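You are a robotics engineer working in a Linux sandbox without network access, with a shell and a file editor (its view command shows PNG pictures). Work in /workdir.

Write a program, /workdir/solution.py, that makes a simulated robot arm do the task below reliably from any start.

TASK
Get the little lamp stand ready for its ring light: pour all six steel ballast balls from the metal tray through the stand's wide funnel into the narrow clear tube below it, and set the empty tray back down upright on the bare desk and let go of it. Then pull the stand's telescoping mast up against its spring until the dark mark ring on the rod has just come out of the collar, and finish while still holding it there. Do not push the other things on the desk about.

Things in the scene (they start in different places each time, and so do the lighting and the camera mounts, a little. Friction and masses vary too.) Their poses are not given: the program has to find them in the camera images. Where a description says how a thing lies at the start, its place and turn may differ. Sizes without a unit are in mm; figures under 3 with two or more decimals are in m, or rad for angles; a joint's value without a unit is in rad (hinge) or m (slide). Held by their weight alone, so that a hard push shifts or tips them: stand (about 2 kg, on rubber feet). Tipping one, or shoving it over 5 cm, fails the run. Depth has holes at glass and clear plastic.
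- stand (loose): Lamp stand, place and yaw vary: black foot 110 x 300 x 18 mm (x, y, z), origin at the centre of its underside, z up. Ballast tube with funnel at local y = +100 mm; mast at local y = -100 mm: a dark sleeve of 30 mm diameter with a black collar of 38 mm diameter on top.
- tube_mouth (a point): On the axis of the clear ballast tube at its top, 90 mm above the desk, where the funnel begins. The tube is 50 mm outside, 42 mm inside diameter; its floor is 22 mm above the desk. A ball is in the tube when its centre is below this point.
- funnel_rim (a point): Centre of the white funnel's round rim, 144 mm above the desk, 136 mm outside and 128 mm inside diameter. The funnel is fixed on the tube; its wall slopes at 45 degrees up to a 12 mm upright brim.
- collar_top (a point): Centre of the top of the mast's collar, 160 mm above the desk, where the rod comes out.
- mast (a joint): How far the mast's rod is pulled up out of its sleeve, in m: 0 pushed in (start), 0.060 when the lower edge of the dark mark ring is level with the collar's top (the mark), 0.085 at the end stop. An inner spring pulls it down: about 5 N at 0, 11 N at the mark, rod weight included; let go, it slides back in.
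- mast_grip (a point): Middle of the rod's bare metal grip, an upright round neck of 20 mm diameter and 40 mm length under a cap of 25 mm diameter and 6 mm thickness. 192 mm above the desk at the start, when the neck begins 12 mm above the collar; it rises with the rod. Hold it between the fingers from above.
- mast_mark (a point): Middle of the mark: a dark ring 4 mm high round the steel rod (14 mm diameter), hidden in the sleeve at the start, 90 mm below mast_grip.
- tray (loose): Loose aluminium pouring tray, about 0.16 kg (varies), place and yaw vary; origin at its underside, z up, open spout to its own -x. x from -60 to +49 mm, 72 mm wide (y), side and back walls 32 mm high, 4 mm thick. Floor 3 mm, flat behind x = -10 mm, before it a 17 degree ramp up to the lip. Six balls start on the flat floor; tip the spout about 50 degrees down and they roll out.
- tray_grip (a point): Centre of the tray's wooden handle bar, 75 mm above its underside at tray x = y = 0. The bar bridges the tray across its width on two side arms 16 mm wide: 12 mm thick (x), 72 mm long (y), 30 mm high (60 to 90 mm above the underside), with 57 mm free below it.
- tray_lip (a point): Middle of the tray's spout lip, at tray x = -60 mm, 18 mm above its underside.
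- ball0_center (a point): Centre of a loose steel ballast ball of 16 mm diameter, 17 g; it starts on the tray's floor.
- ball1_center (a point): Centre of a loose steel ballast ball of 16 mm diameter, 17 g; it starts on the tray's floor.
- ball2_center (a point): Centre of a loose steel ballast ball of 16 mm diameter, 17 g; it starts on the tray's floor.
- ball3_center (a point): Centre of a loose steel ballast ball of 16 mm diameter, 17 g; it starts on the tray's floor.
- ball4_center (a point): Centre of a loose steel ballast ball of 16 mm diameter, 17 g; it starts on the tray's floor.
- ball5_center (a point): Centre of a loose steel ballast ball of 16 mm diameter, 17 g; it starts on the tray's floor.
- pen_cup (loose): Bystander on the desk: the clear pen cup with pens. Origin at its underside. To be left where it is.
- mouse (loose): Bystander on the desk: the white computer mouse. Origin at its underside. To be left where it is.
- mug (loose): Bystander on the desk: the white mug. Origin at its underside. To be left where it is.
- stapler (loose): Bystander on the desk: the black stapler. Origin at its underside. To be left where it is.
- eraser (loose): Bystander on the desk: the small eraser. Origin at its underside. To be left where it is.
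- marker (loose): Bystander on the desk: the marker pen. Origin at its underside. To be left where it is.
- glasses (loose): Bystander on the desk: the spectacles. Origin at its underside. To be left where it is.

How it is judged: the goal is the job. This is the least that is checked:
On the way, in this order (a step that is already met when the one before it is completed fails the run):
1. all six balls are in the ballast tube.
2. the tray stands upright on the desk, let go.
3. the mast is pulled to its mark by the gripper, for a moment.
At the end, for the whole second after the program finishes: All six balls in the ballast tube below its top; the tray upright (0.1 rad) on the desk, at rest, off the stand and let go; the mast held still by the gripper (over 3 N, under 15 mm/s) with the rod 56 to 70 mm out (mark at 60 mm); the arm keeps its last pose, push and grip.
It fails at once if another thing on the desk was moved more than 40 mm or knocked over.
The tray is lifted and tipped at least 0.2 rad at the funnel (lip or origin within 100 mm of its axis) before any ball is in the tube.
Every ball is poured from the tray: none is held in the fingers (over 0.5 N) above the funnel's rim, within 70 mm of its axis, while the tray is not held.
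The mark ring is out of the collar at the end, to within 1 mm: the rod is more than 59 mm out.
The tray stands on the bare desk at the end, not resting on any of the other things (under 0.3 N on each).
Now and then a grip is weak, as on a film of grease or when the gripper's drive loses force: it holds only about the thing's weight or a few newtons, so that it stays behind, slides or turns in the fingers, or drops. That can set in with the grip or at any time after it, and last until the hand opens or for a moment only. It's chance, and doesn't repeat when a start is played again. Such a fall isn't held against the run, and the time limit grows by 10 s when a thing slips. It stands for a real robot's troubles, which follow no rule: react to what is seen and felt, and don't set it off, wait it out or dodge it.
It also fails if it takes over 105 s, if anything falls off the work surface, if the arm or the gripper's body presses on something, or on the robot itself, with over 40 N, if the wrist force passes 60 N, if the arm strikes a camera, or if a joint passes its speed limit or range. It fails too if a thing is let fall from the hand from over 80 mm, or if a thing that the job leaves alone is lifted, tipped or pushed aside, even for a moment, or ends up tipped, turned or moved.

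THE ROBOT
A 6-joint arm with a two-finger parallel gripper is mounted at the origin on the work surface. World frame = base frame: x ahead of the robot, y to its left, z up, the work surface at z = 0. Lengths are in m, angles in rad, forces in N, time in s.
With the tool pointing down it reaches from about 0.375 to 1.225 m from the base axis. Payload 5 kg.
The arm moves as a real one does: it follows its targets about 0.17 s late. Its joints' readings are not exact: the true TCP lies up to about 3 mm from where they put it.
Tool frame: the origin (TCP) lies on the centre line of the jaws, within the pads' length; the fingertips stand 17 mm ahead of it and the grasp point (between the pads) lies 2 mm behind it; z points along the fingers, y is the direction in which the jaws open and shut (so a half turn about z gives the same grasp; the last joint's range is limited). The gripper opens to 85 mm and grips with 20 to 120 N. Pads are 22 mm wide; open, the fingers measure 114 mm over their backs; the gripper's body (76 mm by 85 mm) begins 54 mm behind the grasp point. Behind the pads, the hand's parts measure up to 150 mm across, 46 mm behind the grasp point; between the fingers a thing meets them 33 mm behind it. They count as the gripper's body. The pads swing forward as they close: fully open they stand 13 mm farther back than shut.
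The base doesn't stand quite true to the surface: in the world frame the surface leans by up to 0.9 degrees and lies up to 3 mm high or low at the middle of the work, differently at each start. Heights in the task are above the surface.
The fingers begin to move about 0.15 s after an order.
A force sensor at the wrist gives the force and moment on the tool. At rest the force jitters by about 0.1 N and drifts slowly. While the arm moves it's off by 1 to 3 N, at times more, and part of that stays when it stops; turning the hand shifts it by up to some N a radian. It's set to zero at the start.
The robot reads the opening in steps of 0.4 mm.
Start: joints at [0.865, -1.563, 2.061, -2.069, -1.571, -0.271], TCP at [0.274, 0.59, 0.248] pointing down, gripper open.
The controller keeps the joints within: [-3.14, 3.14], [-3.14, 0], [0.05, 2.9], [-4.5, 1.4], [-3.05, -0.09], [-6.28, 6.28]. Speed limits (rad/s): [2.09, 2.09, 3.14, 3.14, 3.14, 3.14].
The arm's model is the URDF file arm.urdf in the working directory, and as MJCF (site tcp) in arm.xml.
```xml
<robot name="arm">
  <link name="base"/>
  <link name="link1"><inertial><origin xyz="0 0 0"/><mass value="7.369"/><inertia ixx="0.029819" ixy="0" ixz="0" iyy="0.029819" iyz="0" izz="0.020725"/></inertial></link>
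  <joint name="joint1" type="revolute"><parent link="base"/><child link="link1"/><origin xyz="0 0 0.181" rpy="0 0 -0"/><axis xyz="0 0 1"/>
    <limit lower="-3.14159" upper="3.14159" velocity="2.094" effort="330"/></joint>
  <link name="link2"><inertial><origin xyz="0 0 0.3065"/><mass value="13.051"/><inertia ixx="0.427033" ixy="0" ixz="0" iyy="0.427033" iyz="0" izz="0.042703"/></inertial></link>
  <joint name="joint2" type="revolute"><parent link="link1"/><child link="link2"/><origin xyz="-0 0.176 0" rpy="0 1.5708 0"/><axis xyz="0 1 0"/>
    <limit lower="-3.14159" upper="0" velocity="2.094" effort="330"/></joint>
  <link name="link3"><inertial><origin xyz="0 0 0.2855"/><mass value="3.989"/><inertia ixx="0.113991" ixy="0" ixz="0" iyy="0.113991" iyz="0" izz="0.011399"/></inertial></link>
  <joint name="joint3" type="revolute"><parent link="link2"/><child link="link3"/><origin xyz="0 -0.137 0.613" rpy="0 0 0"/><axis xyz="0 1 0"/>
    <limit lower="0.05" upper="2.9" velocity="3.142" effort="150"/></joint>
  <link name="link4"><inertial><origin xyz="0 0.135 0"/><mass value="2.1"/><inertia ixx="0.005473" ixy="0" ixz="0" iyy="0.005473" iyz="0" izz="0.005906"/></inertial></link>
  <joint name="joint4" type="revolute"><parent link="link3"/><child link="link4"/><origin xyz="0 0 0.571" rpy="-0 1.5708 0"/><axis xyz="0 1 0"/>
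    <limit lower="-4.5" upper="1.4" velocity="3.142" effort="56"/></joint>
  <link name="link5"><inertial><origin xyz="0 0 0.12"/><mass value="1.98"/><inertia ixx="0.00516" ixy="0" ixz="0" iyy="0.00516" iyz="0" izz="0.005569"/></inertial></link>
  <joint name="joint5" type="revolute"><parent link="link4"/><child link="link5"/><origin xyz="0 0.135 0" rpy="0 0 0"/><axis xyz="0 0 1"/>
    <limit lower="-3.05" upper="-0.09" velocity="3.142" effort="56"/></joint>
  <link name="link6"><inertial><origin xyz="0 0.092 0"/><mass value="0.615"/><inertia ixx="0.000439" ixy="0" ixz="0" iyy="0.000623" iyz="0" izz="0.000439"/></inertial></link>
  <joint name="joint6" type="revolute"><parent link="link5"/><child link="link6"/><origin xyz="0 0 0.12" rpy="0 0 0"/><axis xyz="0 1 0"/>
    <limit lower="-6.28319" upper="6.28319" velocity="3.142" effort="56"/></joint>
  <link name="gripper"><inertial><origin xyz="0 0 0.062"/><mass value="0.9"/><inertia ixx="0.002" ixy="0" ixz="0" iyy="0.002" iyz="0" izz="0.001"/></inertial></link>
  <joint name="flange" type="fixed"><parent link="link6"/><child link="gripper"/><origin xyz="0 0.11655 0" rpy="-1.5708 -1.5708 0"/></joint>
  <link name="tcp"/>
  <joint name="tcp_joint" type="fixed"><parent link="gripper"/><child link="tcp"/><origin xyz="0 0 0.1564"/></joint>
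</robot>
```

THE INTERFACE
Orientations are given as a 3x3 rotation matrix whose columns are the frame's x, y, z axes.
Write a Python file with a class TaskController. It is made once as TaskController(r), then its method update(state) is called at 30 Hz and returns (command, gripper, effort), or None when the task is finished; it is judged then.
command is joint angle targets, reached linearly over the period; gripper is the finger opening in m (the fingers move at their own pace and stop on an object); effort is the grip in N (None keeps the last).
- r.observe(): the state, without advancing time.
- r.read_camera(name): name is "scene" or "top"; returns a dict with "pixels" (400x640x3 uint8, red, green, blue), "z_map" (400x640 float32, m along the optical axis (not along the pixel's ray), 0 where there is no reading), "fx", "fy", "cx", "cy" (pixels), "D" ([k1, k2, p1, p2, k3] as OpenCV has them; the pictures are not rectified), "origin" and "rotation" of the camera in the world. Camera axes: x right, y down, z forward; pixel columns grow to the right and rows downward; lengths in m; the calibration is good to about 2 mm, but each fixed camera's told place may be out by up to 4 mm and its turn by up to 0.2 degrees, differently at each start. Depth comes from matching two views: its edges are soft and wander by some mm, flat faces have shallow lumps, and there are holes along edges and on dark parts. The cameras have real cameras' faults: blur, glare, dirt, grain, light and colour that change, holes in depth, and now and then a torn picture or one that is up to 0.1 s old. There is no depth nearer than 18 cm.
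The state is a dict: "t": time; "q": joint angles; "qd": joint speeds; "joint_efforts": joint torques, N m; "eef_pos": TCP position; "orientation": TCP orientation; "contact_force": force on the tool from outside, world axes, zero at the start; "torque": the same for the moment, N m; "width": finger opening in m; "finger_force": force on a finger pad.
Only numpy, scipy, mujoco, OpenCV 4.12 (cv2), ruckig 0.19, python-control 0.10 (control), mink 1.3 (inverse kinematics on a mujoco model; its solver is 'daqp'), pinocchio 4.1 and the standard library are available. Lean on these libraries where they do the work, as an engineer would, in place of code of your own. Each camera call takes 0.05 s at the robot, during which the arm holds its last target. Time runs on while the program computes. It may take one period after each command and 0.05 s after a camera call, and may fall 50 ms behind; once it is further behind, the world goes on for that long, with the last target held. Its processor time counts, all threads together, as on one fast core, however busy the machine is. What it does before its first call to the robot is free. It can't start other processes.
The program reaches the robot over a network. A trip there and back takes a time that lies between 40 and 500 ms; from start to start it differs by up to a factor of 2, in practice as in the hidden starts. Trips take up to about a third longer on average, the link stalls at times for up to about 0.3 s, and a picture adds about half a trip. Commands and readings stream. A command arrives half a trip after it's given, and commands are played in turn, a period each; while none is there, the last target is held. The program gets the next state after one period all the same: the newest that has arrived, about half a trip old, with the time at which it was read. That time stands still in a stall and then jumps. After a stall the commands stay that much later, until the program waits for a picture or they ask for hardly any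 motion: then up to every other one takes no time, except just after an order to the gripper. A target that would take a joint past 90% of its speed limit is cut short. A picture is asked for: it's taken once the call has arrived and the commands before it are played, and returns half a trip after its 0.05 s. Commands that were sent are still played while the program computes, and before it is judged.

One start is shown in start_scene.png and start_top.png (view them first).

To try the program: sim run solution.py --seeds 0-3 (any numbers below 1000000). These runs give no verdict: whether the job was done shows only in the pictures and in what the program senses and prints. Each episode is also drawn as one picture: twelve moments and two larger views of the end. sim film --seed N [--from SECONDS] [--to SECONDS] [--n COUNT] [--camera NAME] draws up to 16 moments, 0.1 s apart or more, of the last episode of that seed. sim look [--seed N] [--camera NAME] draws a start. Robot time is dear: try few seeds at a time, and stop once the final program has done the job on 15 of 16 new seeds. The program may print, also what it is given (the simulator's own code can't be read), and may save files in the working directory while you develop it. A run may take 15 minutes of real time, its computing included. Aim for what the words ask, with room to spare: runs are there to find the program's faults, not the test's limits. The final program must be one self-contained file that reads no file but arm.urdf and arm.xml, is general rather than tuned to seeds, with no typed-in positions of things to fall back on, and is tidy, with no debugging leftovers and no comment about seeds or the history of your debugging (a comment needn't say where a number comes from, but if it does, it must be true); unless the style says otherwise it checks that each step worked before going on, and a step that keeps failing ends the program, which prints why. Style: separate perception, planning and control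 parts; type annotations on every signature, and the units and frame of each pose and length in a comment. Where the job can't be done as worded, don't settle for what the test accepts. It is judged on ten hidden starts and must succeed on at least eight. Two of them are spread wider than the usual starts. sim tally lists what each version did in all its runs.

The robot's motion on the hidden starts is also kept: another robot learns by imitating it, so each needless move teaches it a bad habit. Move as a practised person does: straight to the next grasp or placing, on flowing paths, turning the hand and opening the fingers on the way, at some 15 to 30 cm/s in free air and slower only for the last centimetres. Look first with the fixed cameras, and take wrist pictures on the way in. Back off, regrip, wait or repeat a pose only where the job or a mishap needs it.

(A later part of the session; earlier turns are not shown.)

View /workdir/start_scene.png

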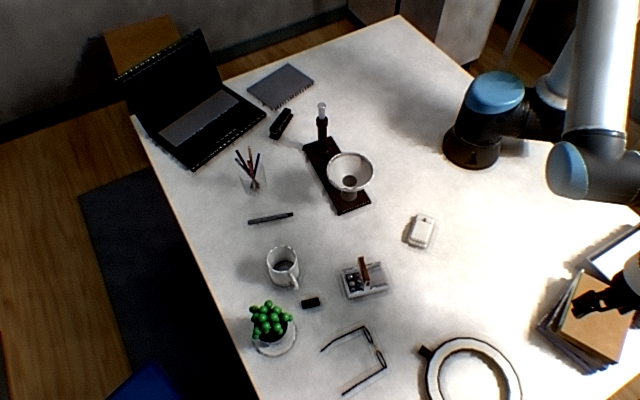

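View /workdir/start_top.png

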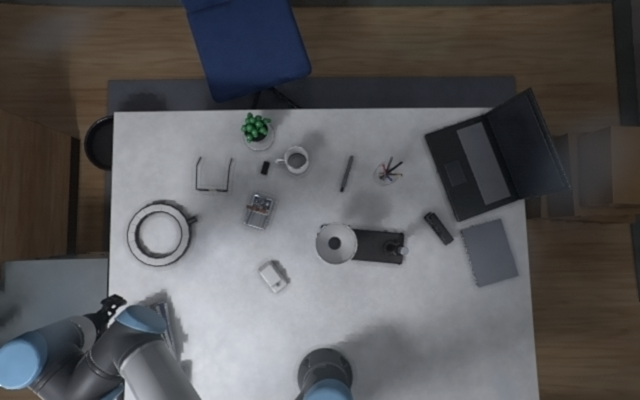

        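raise Mishap("the tray is not seen")
    return best


def over_tray(tray: Array, points: Array) -> Array:
    """Which points (..., 3; m, desk frame) lie over the tray that stands at the pose `tray`, or just beside it."""
    local = transform(np.linalg.inv(tray), points)
    return (np.abs(local[..., 0] + 0.005) < 0.067) & (np.abs(local[..., 1]) < 0.052)


@dataclass
class Scene:
    """What the first look found; all in the desk frame."""

    stand: Array  # pose
    tray: Array  # pose
    heights: Array  # m, map of everything but the robot and the tray


class Perception:
    """Takes pictures, finds the things in them and checks on the work."""

    def __init__(self, robot: Any, robot_body: Callable[[], Array]) -> None:
        """`robot_body` gives spheres (m, world frame) that cover the robot as it stands."""
        self.robot, self.robot_body = robot, robot_body
        self.tray_model = TrayModel()
        self.desk = np.eye(4)  # the desk frame in the world frame
        self.first: dict[str, View] = {}  # the views of the first look
        self.scene: Optional[Scene] = None

    def look(self, *names: str) -> list[View]:
        """Fresh views from the named cameras."""
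        frames = [self.robot.read_camera(name) for name in names]
        body = self.robot_body()
        views = [View(frame, self.first[name].camera, self.desk, body) for name, frame in zip(names, frames)]
        for name, view in zip(names, views):
            view.backdrop = self.first[name].backdrop
        return views

    def survey(self) -> Scene:
        """The first look: measure the desk, find the stand, the tray and everything in the way."""
        frames = {name: self.robot.read_camera(name) for name in ("top", "scene")}
        cameras = {name: Camera(frame) for name, frame in frames.items()}
        self.desk = desk_pose(list(cameras.values()))
        body = self.robot_body()
        self.first = {name: View(frames[name], camera, self.desk, body) for name, camera in cameras.items()}
        views = list(self.first.values())
        stand, apart = self.find_stand(views)
        views[0].shift(apart / 2)
        views[1].shift(-apart / 2)
        heights = height_map(np.vstack([view.points[view.clear_of_robot()] for view in views]))
        tray = self._standing_tray(views, spot_tray(views, heights))
        heights[over_tray(tray, np.dstack([GRID_XY, np.zeros(GRID_SHAPE)]))] = 0.0
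        for view in views:
            seen = np.nan_to_num(view.points[..., 2], nan=np.inf)
            view.backdrop = np.where(over_tray(tray, view.points) | view.robot, 0.0, np.maximum(seen, 0.0))
        self.scene = Scene(stand, tray, heights)
        return self.scene

    def find_stand(self, views: list[View], guess: Optional[Array] = None) -> tuple[Array, Array]:
        """The stand's pose, and by how much (m) the scene view puts it beyond the top view; both in the desk frame."""
        guess = spot_stand(views[0]) if guess is None else guess
        (top, top_contrast), (side, side_contrast) = (fit_stand(view, guess) for view in views)
        apart = side[:3, 3] - top[:3, 3]
        if min(top_contrast, side_contrast) < 0.06 or np.linalg.norm(apart) > 0.02:
            raise Mishap("the cameras do not agree on the stand")
        return make_pose(top[:3, 3] + apart / 2, yaw_of(top) + yaw_of(np.linalg.inv(top) @ side) / 2), apart

    def _standing_tray(self, views: list[View], guess: Array) -> Array:
        """Pose (desk frame) of the loaded tray standing near `guess`, or half a turn from it."""
        windows = [TrayWindow(view, [guess], self.tray_model) for view in views]
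        fits = [fit_tray(windows, guess @ make_pose(np.zeros(3), turn), [0, 1, 3]) for turn in (0.0, np.pi)]
        evidence = (fits[1][1] - fits[0][1]) / 0.015
        for view in views:  # the balls' glints and shadows tell the back from the smooth ramp
            speckle = np.abs(cv2.GaussianBlur(view.grey, (0, 0), 0.8) - cv2.GaussianBlur(view.grey, (0, 0), 1.8))
            beds = [self._shown_bed(view, pose) for pose, _ in fits]
            if min(map(len, beds)) > 20:
                first, second = (np.median(view.sample(speckle, bed)) + 1e-3 for bed in beds)
                evidence += np.log(first / second)
        pose, misfit = fits[0 if evidence > 0 else 1]
        if misfit > 0.5:
            raise Mishap("the tray is not recognised")
        return pose

    def _shown_bed(self, view: View, tray: Array) -> Array:
        """The points (m, desk frame) of BALL_BED that the bar of the tray at `tray` (desk frame) leaves in view."""
        bed = transform(tray, BALL_BED)
        return bed[~self.tray_model.cast(tray, view.pose[:3, 3], bed - view.pose[:3, 3])[1]]

    def held_tray(self, views: list[View], expected: Array) -> Array:
        """Pose (desk frame) of the held tray, which may have slid or turned between the pads from `expected`."""
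        guesses = [expected @ make_pose([0.0, 0.0, -slide]) for slide in np.arange(0.0, 0.033, 0.008)]
        windows = [TrayWindow(view, guesses, self.tray_model) for view in views]
        guess = min(guesses, key=lambda pose: sum(np.abs(window.residuals(pose)).sum() for window in windows))
        return fit_tray(windows, guess, [1, 2, 5])[0]

    def placed_tray(self, views: list[View], expected: Array) -> Optional[Array]:
        """Pose (desk frame) of the tray if it stands on the desk near `expected`, else None."""
        pose, misfit = fit_tray([TrayWindow(view, [expected], self.tray_model) for view in views], expected, [0, 1, 3])
        return pose if misfit < 0.5 else None

    def fallen_tray(self, views: list[View]) -> Array:
        """Pose (desk frame) of the tray however it lies, from the points that have risen above the backdrop."""
        points, red = [], []
        for view in views:
            risen = (view.points[..., 2] - view.backdrop > 0.012) & (view.points[..., 2] < 0.26) & view.clear_of_robot()
            risen = ndimage.binary_opening(risen, iterations=1)
            points.append(view.points[risen])
            red.append(view.red[risen] - np.median(view.red[risen]) if risen.any() else np.empty(0))
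        points, red = np.vstack(points), np.concatenate(red)
        if len(points) < 100:
            raise Mishap("the tray is not seen")
        densest = points[cKDTree(points).query_ball_point(points, 0.05, return_length=True).argmax()]
        near = np.flatnonzero(np.linalg.norm(points - densest, axis=1) < 0.1)
        near = near[::max(len(near) // 200, 1)]
        guesses = self.tray_model.match(points[near], red[near] > 0.12)[:3]
        windows = [TrayWindow(view, guesses, self.tray_model) for view in views]
        pose, misfit = min((fit_tray(windows, guess, list(range(6))) for guess in guesses), key=lambda fit: fit[1])
        if misfit > 0.6:
            raise Mishap("the tray is not recognised")
        if stands_on_desk(pose):
            return fit_tray(windows, make_pose([*pose[:2, 3], 0.0], yaw_of(pose)), [0, 1, 3])[0]
        return pose

    def tube_filling(self, top: View, stand: Array) -> float:
        """By how much (m) the bottom of the tube, with the stand at `stand` (desk frame), has risen; nan if hidden."""
        mouth = [[x, FUNNEL_Y + y, MOUTH_Z] for x in np.linspace(-0.011, 0.011, 9) for y in np.linspace(-0.011, 0.011, 9)]
        return top.height_near(transform(stand, mouth)) - self.first["top"].height_near(transform(self.scene.stand, mouth))

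    def tray_emptying(self, top: View, tray: Array) -> float:
        """By how much (m) the balls' bed in the tray, standing at `tray` (desk frame), has sunk; nan if hidden."""
        first = self.first["top"]
        return first.height_near(self._shown_bed(first, self.scene.tray)) - top.height_near(self._shown_bed(top, tray))

    def spilt_balls(self, views: list[View], tray: Array) -> int:
        """Number of new dark, round spots on the open desk, away from the tray at `tray` (desk frame)."""
        counts = []
        for view, first in zip(views, self.first.values()):
            logs = [np.log(each.grey + 0.15) for each in (view, first)]
            spots = [cv2.GaussianBlur(log, (0, 0), 3.5) - cv2.GaussianBlur(log, (0, 0), 1.5) for log in logs]
            new = spots[0] - np.maximum(spots[1], 0.0)
            heights = cv2.blur(np.nan_to_num(view.points[..., 2]), (3, 3))
            open_desk = ndimage.minimum_filter(np.abs(cv2.blur(heights, (9, 9))) < 0.008, 15)
            open_desk &= view.clear_of_robot() & first.clear_of_robot() & (first.backdrop < 0.012)
            open_desk &= np.linalg.norm(view.points - tray[:3, 3], axis=-1) > 0.08
            peaks = (new > 0.12) & (new == ndimage.maximum_filter(new, 7)) & (heights > 0.005)
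            counts.append(int((peaks & open_desk).sum()))
        return max(counts)

    @staticmethod
    def rod_rise(before: View, after: View, neck: Array, expected: float) -> Optional[float]:
        """How far (m) the cap rose between two side views, near `expected` (m); None if it is not found there.

        `neck` (m, desk frame) is a point on the rod's axis.
        """
        step, below = 0.0005, 0.015
        across = np.cross([0.0, 0.0, 1.0], before.pose[:3, 3] - neck)
        across /= np.linalg.norm(across)

        def upright_patch(view: View, low: float, high: float, half_width: float) -> Array:
            """The view on the upright plane through the rod, between two heights (m above the desk)."""
            column = np.array([[neck[0], neck[1], z] for z in np.arange(low, high, step)])
            points = column[:, None] + np.arange(-half_width, half_width, step)[:, None] * across
            return view.sample(cv2.GaussianBlur(view.grey, (0, 0), 0.5), points)

        low, high = CAP_Z - 0.028, CAP_Z + 0.006
        likeness = cv2.matchTemplate(upright_patch(after, low + expected - below, high + expected + 0.005, 0.015),
                                     upright_patch(before, low, high, 0.011), cv2.TM_CCOEFF_NORMED)
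        row = int(likeness.max(axis=1).argmax())
        return expected - below + row * step if likeness.max() > 0.75 else None
E
cat > p2_plan.py <<'E'


# =========================================== Planning ===========================================
# A place is the hand's (x, y, z, yaw, tip, roll) as for make_pose: m and rad, desk frame.
# A path holds one place per period. A stroke holds, per period, the change of place so far.

PERIOD = 1 / 30  # s
TOOL_IN_HAND = np.array([[0, 1, 0, 0], [1, 0, 0, 0], [0, 0, -1, -0.002], [0, 0, 0, 1.0]])  # pose of the TCP
UP = np.array([0, 0, 1.0, 0, 0, 0])
SPEED, CLIMB_SPEED, LANDING_SPEED = 0.25, 0.19, 0.06  # m/s: across, up and down, for the last centimetres
TURN_SPEED, POUR_SPEED, UNTIP_SPEED = 1.5, 0.6, 1.0  # rad/s
MARGIN = 0.02  # m of free space wanted round the hand and the tray
TRAY_GRASP_Z = 0.068  # m, tray frame: the grasp point, low on the bar so that the bar has room to slide
MAST_GRASP_Z = 0.190  # m, stand frame: the grasp point, with the pads on the neck just under the cap
POUR_TIP = np.radians(56)
POUR_EDGE = np.array([LIP_X, 0.0, 0.0])  # m, tray frame: the tipped tray's lowest edge, under the lip
POUR_SETBACK = 0.028  # m from the funnel's axis to that edge
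POUR_START_Z, POUR_END_Z = RIM_Z + 0.032, RIM_Z + 0.008  # m, stand frame: that edge with the tray level and tipped

# Spheres (m) that cover the partly open hand (hand frame), the tray (tray frame) and the mast's top (stand frame).
HAND_SPHERES = np.array([[x, 0, z, 0.014] for x in (-0.03, 0.03) for z in (-0.007, 0.012)]
                        + [[x, 0, z, 0.022] for x in (-0.048, 0, 0.048) for z in (0.042, 0.07)]
                        + [[0, 0, z, 0.045] for z in (0.095, 0.13, 0.165)])
TRAY_SPHERES = np.array([[x, y, z, 0.004] for x in np.linspace(-0.057, 0.046, 5)
                         for y in (-0.033, 0, 0.033) for z in (0.003, 0.029)])
MAST_SPHERES = np.array([[0, MAST_Y, z, COLLAR_RADIUS] for z in (0.15, 0.18, 0.21)])
# Capsules that cover the arm from the base to the wrist: body, two ends (m, body frame), radius (m).
ARM_CAPSULES = (
    ("world", (0, 0, 0.03), (0, 0, 0.2), 0.095),
    ("link2", (0, -0.1, 0), (0, 0.03, 0), 0.085),
    ("link2", (0, 0, 0), (0, 0, 0.613), 0.07),
    ("link3", (0, 0, 0), (0, 0, 0.571), 0.055),
    ("link4", (0, -0.02, 0), (0, 0.135, 0), 0.055),
    ("link5", (0, 0, -0.02), (0, 0, 0.12), 0.055),
    ("link6", (0, -0.02, 0), (0, 0.09, 0), 0.055),
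)


def nearest_turn(yaw: float, near: float, period: float) -> float:
    """The angle nearest to `near` that differs from `yaw` by whole periods (all rad)."""
    return yaw + period * round((near - yaw) / period)


def pose_at(place: Array) -> Array:
    """Pose (desk frame) of the hand at a place."""
    return make_pose(place[:3], *place[3:])


def place_of(hand: Array, near_yaw: float) -> Array:
    """The place of the hand at the pose `hand` (desk frame), with its yaw nearest to `near_yaw` (rad)."""
    yaw, pitch, roll = Rotation.from_matrix(hand[:3, :3]).as_euler("ZYX")
    return np.array([*hand[:3, 3], nearest_turn(yaw, near_yaw, 2 * np.pi), -pitch, roll])


def gap_between(first: Array, second: Array) -> float:
    """Least distance (m) between two sets of spheres (m) given in one frame."""
    apart = np.linalg.norm(first[:, None, :3] - second[None, :, :3], axis=-1)
    return float((apart - first[:, None, 3] - second[None, :, 3]).min())


class Arm:
    """Kinematics of the arm; joint angles `q` are in rad."""

    def __init__(self) -> None:
        self.model = mujoco.MjModel.from_xml_path("arm.xml")
        self.configuration = mink.Configuration(self.model)
        self.task = mink.FrameTask("tcp", "site", position_cost=1.0, orientation_cost=0.3)
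        self.limits = [mink.ConfigurationLimit(self.model, min_distance_from_limits=0.05)]

    def hand_pose(self, q: Array) -> Array:
        """Pose (world frame) of the hand."""
        self.configuration.update(q)
        return self.configuration.get_transform_frame_to_world("tcp", "site").as_matrix() @ np.linalg.inv(TOOL_IN_HAND)

    def solve(self, hand: Array, near: Array) -> Optional[Array]:
        """Joint angles near `near` that put the hand at the pose `hand` (world frame); None if it is out of reach."""
        self.configuration.update(near)
        self.task.set_target(mink.SE3.from_matrix(hand @ TOOL_IN_HAND))
        for _ in range(12):
            if np.abs(self.task.compute_error(self.configuration)).max() < 2e-5:
                return self.configuration.q
            step = mink.solve_ik(self.configuration, [self.task], 1.0, "daqp", damping=1e-6, limits=self.limits)
            self.configuration.integrate_inplace(step, 1.0)
        return None

    def spheres(self, q: Array) -> list[Array]:
        """Covering spheres (m, world frame) for each of ARM_CAPSULES and lastly for the hand."""
        hand = moved_spheres(self.hand_pose(q), HAND_SPHERES)
        parts = []
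        for name, start, end, radius in ARM_CAPSULES:
            body = self.configuration.data.body(name)
            line = np.linspace(start, end, 2 + int(np.linalg.norm(np.subtract(end, start)) / 0.04))
            parts.append(np.c_[line @ body.xmat.reshape(3, 3).T + body.xpos, np.full(len(line), radius)])
        return parts + [hand]


def progress(full_speed_time: float, ramp: float = 0.3) -> Array:
    """Jerk-limited progress from 0 to 1, one value per period, with changes of speed that take about `ramp` (s)."""
    if full_speed_time < 1e-4:
        return np.array([0.0, 1.0])
    goal = ruckig.InputParameter(1)
    goal.current_position, goal.target_position = [0.0], [full_speed_time]
    goal.max_velocity, goal.max_acceleration, goal.max_jerk = [1.0], [1 / ramp], [2 / ramp ** 2]
    trajectory = ruckig.Trajectory(1)
    ruckig.Ruckig(1).calculate(goal, trajectory)
    times = np.linspace(0, trajectory.duration, int(np.ceil(trajectory.duration / PERIOD)) + 1)
    return np.array([trajectory.at_time(time)[0][0] for time in times]) / full_speed_time


def stroke(change: Array, speed: float = SPEED, ramp: float = 0.3) -> Array:
    """A straight stroke that changes the place by `change`, at `speed` (m/s) at most."""
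    time = max(np.linalg.norm(change[:3]) / speed, np.linalg.norm(change[3:]) / TURN_SPEED)
    return np.outer(progress(time, ramp), change)


def overlay(strokes: list[tuple[int, Array]]) -> Array:
    """The sum of strokes, each begun at its own period."""
    ticks = np.arange(max(begin + len(part) for begin, part in strokes))
    return sum(part[np.clip(ticks - begin, 0, len(part) - 1)] for begin, part in strokes)


def joined(path: Array, part: Array, overlap: int) -> Array:
    """`path` carried on by the stroke `part`, which begins `overlap` periods before the path ends."""
    return overlay([(0, path), (max(len(path) - overlap, 0), part)])


def descent(drop: float) -> Array:
    """A stroke straight down by `drop` (m) that takes its end slowly."""
    slow = min(0.015, drop)
    return joined(stroke(-UP * (drop - slow), CLIMB_SPEED), stroke(-UP * slow, LANDING_SPEED, 0.15), 10)


def periods_until(part: Array, height: float) -> int:
    """Periods after which an upright stroke has covered `height` (m)."""
    return int(np.searchsorted(np.abs(part[:, 2]), min(height, abs(part[-1, 2]) - 1e-9)))


@dataclass
class Pour:
    """A way of pouring."""

    place: Array  # where the tipping begins
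    grip: Array  # pose of the tray in the hand frame

    def tipping(self, fractions: Array) -> Array:
        """Changes of place that tip the tray about its sinking POUR_EDGE, by these fractions of POUR_TIP."""
        edge = transform(self.grip, POUR_EDGE)
        changes = np.zeros((len(fractions), 6))
        changes[:, 4] = -np.sign(edge[0]) * POUR_TIP * fractions
        for change in changes:
            change[:3] = transform(pose_at(self.place), edge) - transform(pose_at(self.place + change), edge)
        changes[:, 2] -= (POUR_START_Z - POUR_END_Z) * (1 - (1 - fractions) ** 2)
        return changes

    def tip(self) -> Array:
        """The stroke that tips the tray."""
        return self.tipping(progress(POUR_TIP / POUR_SPEED))

    def untip(self) -> Array:
        """The stroke that levels the tipped tray."""
        changes = self.tipping(1 - progress(POUR_TIP / UNTIP_SPEED))
        return changes - changes[0]


class Planner:
    """Chooses grasps and makes paths that keep clear of the things on the desk."""

    def __init__(self, arm: Arm, desk: Array, stand: Array, heights: Array) -> None:
        """`desk` is a pose in the world frame; the pose `stand` and the map `heights` (m) are in the desk frame."""
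        self.arm, self.desk, self.stand = arm, desk, stand
        heights = np.minimum(heights, 0.35)
        local = transform(np.linalg.inv(stand), np.dstack([GRID_XY, np.zeros(GRID_SHAPE)]))
        to_funnel, to_mast = (np.hypot(local[..., 0], local[..., 1] - y) for y in (FUNNEL_Y, MAST_Y))
        heights[(to_funnel < RIM_RADIUS + 0.02) | (to_mast < COLLAR_RADIUS + 0.02)] = 0.0
        heights[to_funnel < RIM_RADIUS] = RIM_Z
        heights[to_mast < COLLAR_RADIUS] = COLLAR_Z
        heights[to_mast < CAP_RADIUS] = CAP_Z
        layers = [np.c_[GRID_XY[heights > z], heights[heights > z] - z + 0.012] for z in np.arange(0.012, 0.35, 0.015)]
        self.obstacles = cKDTree(np.vstack(layers))  # points (m, desk frame) that fill the things from the desk up

    def _clearance(self, spheres: Array) -> Array:
        """Distances (m, at most 0.05) from spheres (..., 4; m, desk frame) to the obstacles."""
        return np.minimum(self.obstacles.query(spheres[..., :3], distance_upper_bound=0.11)[0] - spheres[..., 3], 0.05)

    def _shortfall(self, path: Array, body: Array) -> float:
        """By how much (m) the spheres `body` (m, hand frame) lack MARGIN on a path, given the room at its ends."""
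        places = np.vstack([path[::2], path[-1]])
        gaps = self._clearance(np.array([moved_spheres(pose_at(place), body) for place in places])).min(axis=1)
        wanted = np.full(len(places), MARGIN)
        for end in (0, -1):
            wanted = np.minimum(wanted, gaps[end] - 0.005 + 0.2 * np.linalg.norm(places[:, :2] - places[end, :2], axis=1))
        return float((wanted - gaps).max())

    def transit(self, start: Array, goal: Array, leave: float, level: float, arrive: float,
                grip: Optional[Array] = None, untip: Optional[Array] = None) -> Array:
        """A flowing path up, across and down between two places.

        It rises straight for at least `leave` (m), crosses at the height `level` (m, desk frame) or more,
        and comes straight down for at least `arrive` (m). `grip` is the pose of a held tray in the hand
        frame, and `untip` a stroke to begin with.
        """
        body = HAND_SPHERES if grip is None else np.vstack([HAND_SPHERES, moved_spheres(grip, TRAY_SPHERES)])
        untip = np.zeros((1, 6)) if untip is None else untip
        base = start + untip[-1]
        options = []
        for extra in (0.0, 0.03, 0.06, 0.1, 0.14, 0.2):
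            height = max(level, goal[2]) + max(extra - 0.1, 0.0)
            up = stroke(UP * max(height - base[2], 0.0), CLIMB_SPEED)
            down = descent(height - goal[2])
            across = stroke(goal - base - up[-1] - down[-1])
            across_at = max(periods_until(up, leave + extra), len(untip) // 2)
            down_at = across_at + len(across) - 4 - periods_until(down, height - goal[2] - arrive - extra)
            down_at = max(down_at, len(up) - 4, len(untip) - 4, 0)
            path = start + overlay([(0, untip), (0, up), (across_at, across), (down_at, down)])
            options.append((self._shortfall(path, body), path))
            if options[-1][0] <= 0:
                break
        shortfall, path = min(options, key=lambda option: option[0])
        if shortfall > MARGIN / 2:
            raise Failure("there is no free path")
        return path

    def tray_grasp(self, tray: Array, hand: Array, q: Array) -> Array:
        """The place on the bar of the tray at `tray` (desk frame), least turned from the place `hand` (at angles `q`)."""
        grasp = min((place_of(tray @ make_pose([0.0, 0.0, TRAY_GRASP_Z], turn), hand[3]) for turn in (0.0, np.pi)),
                    key=lambda place: abs(place[3] - hand[3]))
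        if not stands_on_desk(tray):
            way_in = np.linspace(hand, grasp, 4)
            if tray[2, 2] < np.cos(np.radians(75)) or not self._has_room(way_in, q, 3, None, 0.0):
                raise Failure("the tray has fallen so that its handle cannot be grasped")
        return grasp

    def mast_grasp(self, hand: Array, eye: Array) -> Array:
        """The place on the mast's neck, least turned from the place `hand`, that shows the rod to `eye` (m, desk frame)."""
        neck = transform(self.stand, [0.0, MAST_Y, MAST_GRASP_Z])
        side_on = nearest_turn(np.arctan2(eye[1] - neck[1], eye[0] - neck[0]) + np.pi / 2, hand[3], np.pi)
        return np.array([*neck, np.clip(hand[3], side_on - 0.25, side_on + 0.25), 0.0, 0.0])

    def pour(self, hand: Array, q: Array, grip: Array) -> Pour:
        """The pour with room for the whole arm that is least turned from the place `hand` (at angles `q`).

        `grip` is the tray's pose in the hand frame.
        """
        for turn in sorted(np.radians(np.arange(-180, 181, 15)), key=abs):
            tray = make_pose(np.zeros(3), hand[3] + turn) @ grip
            edge = transform(self.stand, [0.0, FUNNEL_Y, POUR_START_Z]) + POUR_SETBACK * tray[:3, 0]
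            pour = Pour(np.array([*(edge - transform(tray, POUR_EDGE)), hand[3] + turn, 0.0, 0.0]), grip)
            places = np.vstack([(hand + pour.place) / 2, pour.place + pour.tipping(np.array([0.0, 0.5, 1.0]))])
            if self._has_room(places, q, 1, grip, 1.5 * MARGIN):
                return pour
        raise Failure("there is no room to pour")

    def _has_room(self, places: Array, q: Array, lead_in: int, grip: Optional[Array], margin: float) -> bool:
        """Whether the arm can go from the angles `q` through `places`, well away from its singular poses.

        After the first `lead_in` places it must also keep `margin` (m) from the things and from itself,
        with the tray at `grip` (hand frame) if that is given.
        """
        mast = moved_spheres(self.desk @ self.stand, MAST_SPHERES)
        for index, place in enumerate(places):
            hand = self.desk @ pose_at(place)
            q = self.arm.solve(hand, q)
            if q is None:
                return False
            if index < lead_in:
                continue
            parts = self.arm.spheres(q)
            end = parts[-1] if grip is None else np.vstack([parts[-1], moved_spheres(hand @ grip, TRAY_SPHERES)])
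            moving = np.vstack(parts[3:] if grip is not None else parts[3:-1] + [parts[-1][4:]])
            gaps = (gap_between(np.vstack(parts[:3]), np.vstack(parts[4:])), gap_between(np.vstack(parts[:4]), end),
                    gap_between(mast, end), self._clearance(moved_spheres(np.linalg.inv(self.desk), moving)).min())
            if min(gaps) < margin or not 0.55 < -q[4] < np.pi - 0.55 or q[2] > 2.65:
                return False
        return True
E
cat > p3_ctrl.py <<'E'


# ============================================ Control ============================================

Steps = Generator[None, None, Any]  # a step of the job, which yields once per period
JOINT_STEP = 0.6 * PERIOD * np.array([2.09, 2.09, 3.14, 3.14, 3.14, 3.14])  # rad per period at most
TRAY_OPENING, MAST_OPENING = 0.045, 0.050  # m
CARRY_GRIP, LANDING_GRIP, MAST_GRIP = 40.0, 20.0, 60.0  # N
KNOCK = 12.0  # N: more than this on the hand in free air is a collision
PULL = MARK_TRAVEL + 0.0045  # m: the rod's travel that is aimed for, with the ring just clear of the collar
PULL_SAG = 0.001  # m by which the arm stays short of its target under the spring's pull
TRIES = 4


class Driver:
    """Holds the targets of the arm and the gripper, and moves them period by period."""

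    def __init__(self, arm: Arm, desk: Array, state: dict) -> None:
        """`desk` is the desk frame in the world frame."""
        self.arm, self.desk, self.state = arm, desk, state
        self.q = np.array(state["q"])  # rad
        self.place = self.measured_place(0.0)
        self.opening, self.effort = float(state["width"]), CARRY_GRIP  # m, N
        self.forces = [np.zeros(3)] * 3  # N, world frame: the latest readings

    def sense(self, state: dict) -> None:
        """Take in the newest state."""
        if state["t"] != self.state["t"]:
            self.forces = self.forces[1:] + [np.array(state["contact_force"])]
        self.state = state

    @property
    def force(self) -> Array:
        """Force on the hand (N, world frame), without spikes."""
        return np.median(self.forces, axis=0)

    def measured_place(self, near_yaw: float) -> Array:
        """The hand's place as the joints read it, with its yaw nearest to `near_yaw` (rad)."""
        return place_of(np.linalg.inv(self.desk) @ self.arm.hand_pose(self.state["q"]), near_yaw)

    def holds(self, width: float) -> bool:
        """Whether a thing of about `width` (m) is between the fingers."""
        return self.state["width"] > 0.6 * width

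    def grips(self, width: float) -> bool:
        """Whether the fingers press firmly on a thing of `width` (m)."""
        return abs(self.state["width"] - width) < 0.003 and self.state["finger_force"] > 0.6 * LANDING_GRIP

    def knocked(self) -> bool:
        """Whether the hand has run into something."""
        return bool(np.linalg.norm(self.force) > KNOCK)

    def follow(self, path: Array, alarm: Callable[[], bool] = lambda: False) -> Steps:
        """Run along a path, slowing where the joints need it; on `alarm` brake. Returns whether the end was reached."""
        at, rate, braking = 0.0, 1.0, False
        while at < len(path) - 1:
            braking = braking or alarm()
            rate = rate - 0.2 if braking else min(rate + 0.05, 1.0)
            if rate <= 0:
                break
            place, q = self._along(path, at + rate)
            haste = np.abs((q - self.q) / JOINT_STEP).max()
            if haste > 1:
                rate /= haste
                place, q = self._along(path, at + rate)
            at, self.place, self.q = at + rate, place, q
            yield
        return not braking

    def _along(self, path: Array, at: float) -> tuple[Array, Array]:
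        """The place `at` periods along a path, and the joint angles (rad) for it."""
        index = min(int(at), len(path) - 2)
        place = path[index] + min(at - index, 1.0) * (path[index + 1] - path[index])
        q = self.arm.solve(self.desk @ pose_at(place), self.q)
        if q is None:
            raise Failure("the path leads out of the arm's reach")
        return place, q

    def move(self, change: Array, speed: float, alarm: Callable[[], bool] = lambda: False) -> Steps:
        """Change the place by `change` in a straight line at `speed` (m/s). Returns whether no `alarm` came."""
        return (yield from self.follow(self.place + stroke(change, speed, 0.2), alarm))

    def until(self, done: Callable[[], bool], limit: float) -> Steps:
        """Hold still until `done`, for `limit` (s) of readings at most. Returns whether it came true."""
        start = self.state["t"]
        while not done():
            if self.state["t"] - start > limit:
                return False
            yield
        return True

    def arrived(self) -> bool:
        """Whether the arm has come to rest at its target."""
        return bool(np.abs(self.state["q"] - self.q).max() < 0.006 and np.abs(self.state["qd"]).max() < 0.02)

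    def close(self, effort: float, speed: float) -> Steps:
        """Order the fingers shut with `effort` (N), their opening shrinking by `speed` (m/s) down to the neck's width."""
        self.effort = effort
        while self.opening > 0:
            self.opening = self.opening - speed * PERIOD if self.opening > NECK_WIDTH else 0.0
            yield

    def release(self, opening: float) -> Steps:
        """Open the fingers to `opening` (m) and wait until they have let go."""
        self.opening = opening
        if not (yield from self.until(lambda: self.state["width"] > opening - 0.02, 2.5)):
            raise Failure("the fingers do not open")


class TaskController:
    """Does the job step by step, checks each step, and tries again after a mishap."""

    def __init__(self, r: Any) -> None:
        self.robot = r
        self.arm = Arm()
        self.eyes = Perception(r, lambda: np.vstack(self.arm.spheres(r.observe()["q"])))
        self.driver: Optional[Driver] = None
        self.planner: Optional[Planner] = None
        self.lookout = np.zeros(6)  # the starting place, from where the hand hides nothing
        self.tray = np.eye(4)  # pose, desk frame: where the tray was last left
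        self.poured = False
        self.steps = self._job()

    def update(self, state: dict) -> Optional[tuple[Array, float, float]]:
        """Joint targets (rad), finger opening (m) and grip (N) for the next period; None when finished."""
        if self.driver is not None:
            self.driver.sense(state)
        try:
            next(self.steps)
        except StopIteration:
            return None
        except Failure as failure:
            print(f"Stopped: {failure}.")
            return None
        return self.driver.q, self.driver.opening, self.driver.effort

    def _job(self) -> Steps:
        """The whole job."""
        scene = self._retried(self.eyes.survey)
        self.driver = Driver(self.arm, self.eyes.desk, self.robot.observe())
        self.planner = Planner(self.arm, self.eyes.desk, scene.stand, scene.heights)
        self.lookout, self.tray = self.driver.place, scene.tray
        for _ in range(TRIES):
            try:
                if not (self.poured and self._tray_is_home()):
                    yield from self._do_tray()
                yield from self._reach_mast()
                yield from self._do_mast()
                return
            except Mishap as mishap:
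                print(f"Mishap: {mishap}.")
                yield from self._take_stock()
        raise Failure(f"the tray's part of the job went wrong {TRIES} times")

    @staticmethod
    def _retried(look: Callable[[], Any]) -> Any:
        """The result of `look`, with new pictures if the first ones are of no use."""
        for _ in range(TRIES):
            try:
                return look()
            except Mishap as mishap:
                reason = str(mishap)
        raise Failure(reason)

    def _tray_is_home(self) -> bool:
        """Whether the tray stands on the free patch of desk where it stood at the start."""
        offset = np.linalg.inv(self.eyes.scene.tray) @ self.tray
        return stands_on_desk(self.tray) and bool(np.linalg.norm(offset[:3, 3]) < 0.01 and abs(yaw_of(offset)) < 0.2)

    def _do_tray(self) -> Steps:
        """Pick the tray up, pour unless that is done, and put it back."""
        driver, planner = self.driver, self.planner
        grasp = yield from self._reach_tray()
        grip = np.linalg.inv(pose_at(grasp)) @ self.tray
        leave = 0.03 if stands_on_desk(self.tray) else 0.08
        yield from driver.close(CARRY_GRIP, 1.0)
        pour = planner.pour(grasp, driver.q, grip)
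        carry = planner.transit(grasp, pour.place, leave, grasp[2] + leave, 0.0, grip)
        tipped = joined(carry, pour.tip(), 12)
        yield from self._confirm_grip(BAR_WIDTH, TRAY_OPENING, "the tray's handle")
        untip = None
        if not self.poured:
            begun = len(carry) - 12
            if (yield from driver.follow(tipped[:begun + 1], lambda: not driver.grips(BAR_WIDTH) or driver.knocked())):
                yield from driver.follow(tipped[begun:], lambda: not driver.holds(BAR_WIDTH) or driver.knocked())
                yield from driver.until(driver.arrived, 1.0)
                self.poured = driver.holds(BAR_WIDTH) and np.allclose(driver.place, tipped[-1])
                untip = pour.untip() if self.poured else None
        if not driver.holds(BAR_WIDTH):
            raise Mishap("the tray slipped out of the fingers")
        if self.poured and untip is not None:
            self.eyes.tray_model.loaded = False
            grip = self._checked_grip(grip)
        yield from self._put_back(grip, pour.place[2], leave, untip)
        if not self.poured:
            raise Mishap("the grip gave way or the tray knocked on something on the way to the funnel")

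    def _reach_tray(self) -> Steps:
        """Bring the open fingers round the tray's handle. Returns the place."""
        driver = self.driver
        grasp = self.planner.tray_grasp(self.tray, driver.place, driver.q)
        driver.opening = TRAY_OPENING
        if stands_on_desk(self.tray):
            path = self.planner.transit(driver.place, grasp, 0.05, grasp[2] + 0.09, 0.05)
        else:
            inward = np.r_[-0.06 * self.tray[:3, 2], np.zeros(3)]
            path = self.planner.transit(driver.place, grasp - inward, 0.1, grasp[2] + 0.09, 0.0)
            path = joined(path, stroke(inward, LANDING_SPEED), 6)
        if not (yield from driver.follow(path, driver.knocked)):
            raise Mishap("the hand knocked on something on the way to the tray")
        return grasp

    def _confirm_grip(self, width: float, opening: float, name: str) -> Steps:
        """Wait for a firm grip on a thing of `width` (m); if it is weak, open to `opening` (m) and close once more."""
        driver = self.driver
        for _ in range(2):
            yield from driver.until(lambda: driver.grips(width) or not driver.holds(width), 1.5)
            if driver.grips(width):
                return
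            if not driver.holds(width):
                break
            yield from driver.release(opening)
            yield from driver.close(driver.effort, 1.0)
        raise Mishap(f"no firm grip on {name}")

    def _checked_grip(self, grip: Array) -> Array:
        """The tray's pose in the hand frame: `grip`, unless the cameras show that the tray has slid or turned."""
        views = self.eyes.look("top", "scene")
        self.driver.sense(self.robot.observe())
        hand = pose_at(self.driver.measured_place(0.0))
        seen = np.linalg.inv(hand) @ self.eyes.held_tray(views, hand @ grip)
        change = np.linalg.inv(grip) @ seen
        if change[2, 3] > -0.007 and abs(change[2, 1]) < 0.15:
            return grip
        print("The tray has slid in the fingers.")
        return seen @ make_pose([0.0, 0.0, -0.003])

    def _put_back(self, grip: Array, level: float, leave: float, untip: Optional[Array]) -> Steps:
        """Set the tray, held at `grip` (hand frame), down where it stood at the start, and let go.

        `level`, `leave` (m) and `untip` are as for Planner.transit.
        """
        driver, home = self.driver, self.eyes.scene.tray
        goal = place_of(home @ np.linalg.inv(grip), driver.place[3])
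        if np.linalg.norm(goal[:2] - driver.place[:2]) < 0.03:
            level = driver.place[2]
        path = self.planner.transit(driver.place, goal, leave, level, 0.04, grip, untip)
        landing = len(path) - int(np.argmax(path[::-1, 2] > goal[2] + 0.05)) - 1

        def supported() -> bool:
            """Whether the desk has taken the tray's weight."""
            return driver.force[2] > 0.5

        if (yield from driver.follow(path[:landing + 1], lambda: not driver.holds(BAR_WIDTH) or driver.knocked())):
            driver.effort = LANDING_GRIP
            yield from driver.follow(path[landing:], lambda: not driver.holds(BAR_WIDTH) or driver.force[2] > 4.0)
        elif driver.holds(BAR_WIDTH):
            raise Failure("the tray knocked on something on its way back")
        for _ in range(8):
            yield from driver.until(lambda: driver.arrived() or not driver.holds(BAR_WIDTH)
                                    or (supported() and driver.measured_place(0.0)[2] < driver.place[2] + 0.001), 1.0)
            if not driver.holds(BAR_WIDTH):
                raise Mishap("the tray slipped out of the fingers")
            if driver.force[2] > -0.7:
                self.tray = home
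                yield from driver.release(TRAY_OPENING)
                return
            yield from driver.move(-UP * 0.002, LANDING_SPEED)
        raise Failure("the tray does not meet the desk")

    def _take_stock(self) -> Steps:
        """After a mishap: open the hand, take it out of the way, and see where the tray and the stand are."""
        driver = self.driver
        yield from driver.release(MAST_OPENING)
        yield from driver.follow(self.planner.transit(driver.place, self.lookout, 0.06, driver.place[2] + 0.06, 0.0))
        yield from driver.until(driver.arrived, 1.0)

        def look() -> tuple[Array, Array, int]:
            """Poses (desk frame) of the stand and the tray, and the number of spilt balls."""
            views = self.eyes.look("top", "scene")
            tray = self.eyes.placed_tray(views, self.eyes.scene.tray)
            tray = self.eyes.fallen_tray(views) if tray is None else tray
            return self.eyes.find_stand(views, self.planner.stand)[0], tray, self.eyes.spilt_balls(views, tray)

        stand, self.tray, spilt = self._retried(look)
        if spilt:
            raise Failure("balls have spilt onto the desk")
        self.planner = Planner(self.arm, self.eyes.desk, stand, self.eyes.scene.heights)

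    def _reach_mast(self) -> Steps:
        """Bring the open fingers round the mast's neck."""
        driver = self.driver
        neck = self.planner.mast_grasp(driver.place, self.eyes.first["scene"].pose[:3, 3])
        driver.opening = MAST_OPENING
        if not (yield from driver.follow(self.planner.transit(driver.place, neck, 0.05, neck[2] + 0.08, 0.055), driver.knocked)):
            raise Mishap("the hand knocked on something on the way to the mast")

    def _do_mast(self) -> Steps:
        """Grip the mast, check on the balls and the tray now that they are in view, and pull."""
        driver = self.driver
        for attempt in range(TRIES):
            neck = driver.place
            yield from driver.close(MAST_GRIP, 0.06)
            for _ in range(9):
                yield
            views = self.eyes.look("top", "scene")
            driver.sense(self.robot.observe())
            if attempt == 0:
                self._check_tray_and_balls(views)
            yield from driver.until(lambda: driver.state["finger_force"] > 0.6 * MAST_GRIP, 1.0)
            if driver.state["width"] > NECK_WIDTH + 0.003:
                reason, neck = "the fingers are on the mast's cap", neck - UP * 0.004
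            elif not driver.grips(NECK_WIDTH):
                reason = "no firm grip on the mast"
            elif (yield from self._pull(views[1])):
                return
            else:
                reason = "the mast slipped in the fingers"
                yield from self._lower_mast(neck)
            print(f"Mishap: {reason}.")
            yield from driver.release(MAST_OPENING)
            yield from driver.move(neck - driver.place, CLIMB_SPEED, driver.knocked)
        raise Failure(f"{reason}, after {TRIES} tries")

    def _check_tray_and_balls(self, views: list[View]) -> None:
        """Make sure that the tray stands where it was put, empty, and that the balls lie in the tube."""
        tray = self.eyes.placed_tray(views, self.tray)
        if tray is None:
            raise Mishap("the tray does not stand where it was put")
        filling = self.eyes.tube_filling(views[0], self.planner.stand)
        emptying = self.eyes.tray_emptying(views[0], tray)
        print("fill", filling, "empt", emptying)
        if filling < 0.004:
            self.poured, self.eyes.tray_model.loaded = False, True
            raise Mishap("the balls are not seen in the tube")

    def _pull(self, before: View) -> Steps:
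        """Pull the gripped rod up by PULL, making up for any sliding. Returns whether it is held there."""
        driver = self.driver
        neck = driver.measured_place(0.0)[:3]

        def slipping() -> bool:
            """Whether the grip has failed, or the rod has met something."""
            return not driver.grips(NECK_WIDTH) or np.linalg.norm(driver.force) > 25.0

        missing = PULL + PULL_SAG
        for _ in range(TRIES):
            if not (yield from driver.move(UP * missing, 0.08, slipping)):
                return False
            yield from driver.until(driver.arrived, 1.0)
            after = self.eyes.look("scene")[0]
            driver.sense(self.robot.observe())
            lifted = driver.measured_place(0.0)[2] - neck[2]
            seen = self.eyes.rod_rise(before, after, neck, lifted)
            print("lifted", lifted, "seen", seen, driver.force)
            if slipping() or driver.force[2] > -9.5:
                return False
            missing = PULL - (lifted if seen is None or seen > lifted - 0.002 else seen)
            if abs(missing) < 0.0015:
                return True
        return False

    def _lower_mast(self, neck: Array) -> Steps:
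        """Let the rod down towards the place `neck` while it still hangs in the fingers, so that it does not snap back."""
        driver = self.driver
        if driver.holds(NECK_WIDTH):
            yield from driver.move(neck + UP * 0.008 - driver.place, 0.1, lambda: driver.force[2] > 3.0)
E
cat > fr.py <<'E'
from common import *
import sys,os,time; os.chdir('/workdir')
open('solution.py','w').write(''.join(open('dev/'+f).read() for f in('p0_head.py','p1_percep.py','p2_plan.py','p3_ctrl.py')))
sys.path.insert(0,'.'); from solution import *
import solution
arm=Arm()
class R:
    def __init__(s,F): s.F=F; s.i=0; s.last=0
    def read_camera(s,n):
        i=s.i
        while s.F[i][0]!=n: i+=1
        s.last=max(s.last,i); return s.F[i][3]
def replay(s,d='data'):
    r=pickle.load(open(f'{d}/r{s}.pkl','rb')); rr=R(r['frames'])
    e=Perception(rr,lambda:np.vstack(arm.spheres(rr.F[rr.last][2]['q']))); sc=e.survey()
    def look(i,names=('top','scene')):
        rr.i=i; rr.last=i; return e.look(*names)
    return r,look,e,sc
def crop(f,v,P,r,size=300,tray=None):
    u,w=v.project(P).round().astype(int)
    im=cv2.resize(cv2.getRectSubPix(f['pixels'],(2*r,2*r),(u-.5,w-.5)),(size,size),interpolation=cv2.INTER_CUBIC)
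    if tray is not None:
      for L in ([[-.06,.036,.032],[.049,.036,.032],[.049,-.036,.032],[-.06,-.036,.032]],[[.006,.036,.09],[.006,-.036,.09],[-.006,-.036,.09],[-.006,.036,.09],[.006,.036,.09]]):
        cv2.polylines(im,[((v.project(transform(tray,np.array(L)))-[u-r,w-r]+.5)*size/2/r-.5).round().astype('i4')],False,(0,255,0))
    return im
E
cat > t1.py <<'E'
from fr import *
_f=solution.fit_tray; mis=[]
def ft(*a):
    r=_f(*a); mis.append(round(float(r[1]),2)); return r
solution.fit_tray=ft
q=lambda p:np.r_[p[:3,3]*1000,np.degrees(place_of(p,0)[3:])].round(1)
ims=[]
for s in range(14):
    mis.clear()
    r,look,e,sc=replay(s,'data0'); F=r['frames']
    if s<10:
        e.tray_model.loaded=False
        V=look(2); hand=np.linalg.inv(e.desk)@arm.hand_pose(F[3][2]['q'])
        g=[l[2] for l in r['log'] if l[1] is not None and l[1][1]==0][0]
        grip=np.linalg.inv(make_pose(g[:3],g[3]))@sc.tray
        o=[]
        for sl,ro in((0,0),(.02,0),(.01,.3)):
            ex=hand@grip@make_pose([0,0,.075],0,0,ro)@make_pose([0,0,sl-.075]); t=time.time()
            o.append(q(np.linalg.inv(hand@grip)@e.held_tray(V,ex))[[1,2,5]]); t=time.time()-t
        o+=[q(np.linalg.inv(hand@grip)@e.held_tray([v],hand@grip))[[1,2,5]] for v in V]
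        V=look(6); p=e.placed_tray(V,sc.tray)
        print(s,*o,round(t,2),'placed',q(np.linalg.inv(sc.tray)@p)[[0,1,3]],'fill %.1f empt %.1f'%(e.tube_filling(V[0],sc.stand)*1e3,e.tray_emptying(V[0],p)*1e3),e.spilt_balls(V,p),mis)
        if s in (0,4,7): print('  fallen',q(np.linalg.inv(p)@e.fallen_tray(V)),mis[-4:])
    else:
        V=look(len(F)-2); t=time.time(); print(s,'placed',e.placed_tray(V,sc.tray) is not None)
        try:
            p=e.fallen_tray(V); print('  ',q(p),e.spilt_balls(V,p),mis,time.time()-t)
            ims.append(np.vstack([crop(F[i-2][3],V[i],transform(p,[0,0,.04]),40,400,p) for i in(0,1)]))
        except Mishap as m: print(m,mis)
cv2.imwrite('/tmp/a.png',np.hstack(ims)[...,::-1])
E
OMP_NUM_THREADS=1 python t1.py
```

View /tmp/a.png

```text
/workdir/solution.py:419: RuntimeWarning: invalid value encountered in subtract
  return np.array([residuals(steps + half) - residuals(steps - half) for half in 0.5 * np.eye(len(free))]).T
Traceback (most recent call last):
  File "/workdir/dev/t1.py", line 19, in <module>
    o.append(q(np.linalg.inv(hand@grip)@e.held_tray(V,ex))[[1,2,5]]); t=time.time()-t
                                        ~~~~~~~~~~~^^^^^^
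  File "/workdir/solution.py", line 541, in held_tray
    return fit_tray(windows, guess, [1, 2, 5])[0]
           ~~~~~~~~^^^^^^^^^^^^^^^^^^^^^^^^^^^
  File "/workdir/dev/t1.py", line 4, in ft
    r=_f(*a); mis.append(round(float(r[1]),2)); return r
  File "/workdir/solution.py", line 423, in fit_tray
    result = optimize.least_squares(residuals, np.zeros(len(free)), jacobian, loss="soft_l1", method="dogbox",
ValueError: Residuals are not finite in the initial point.
```

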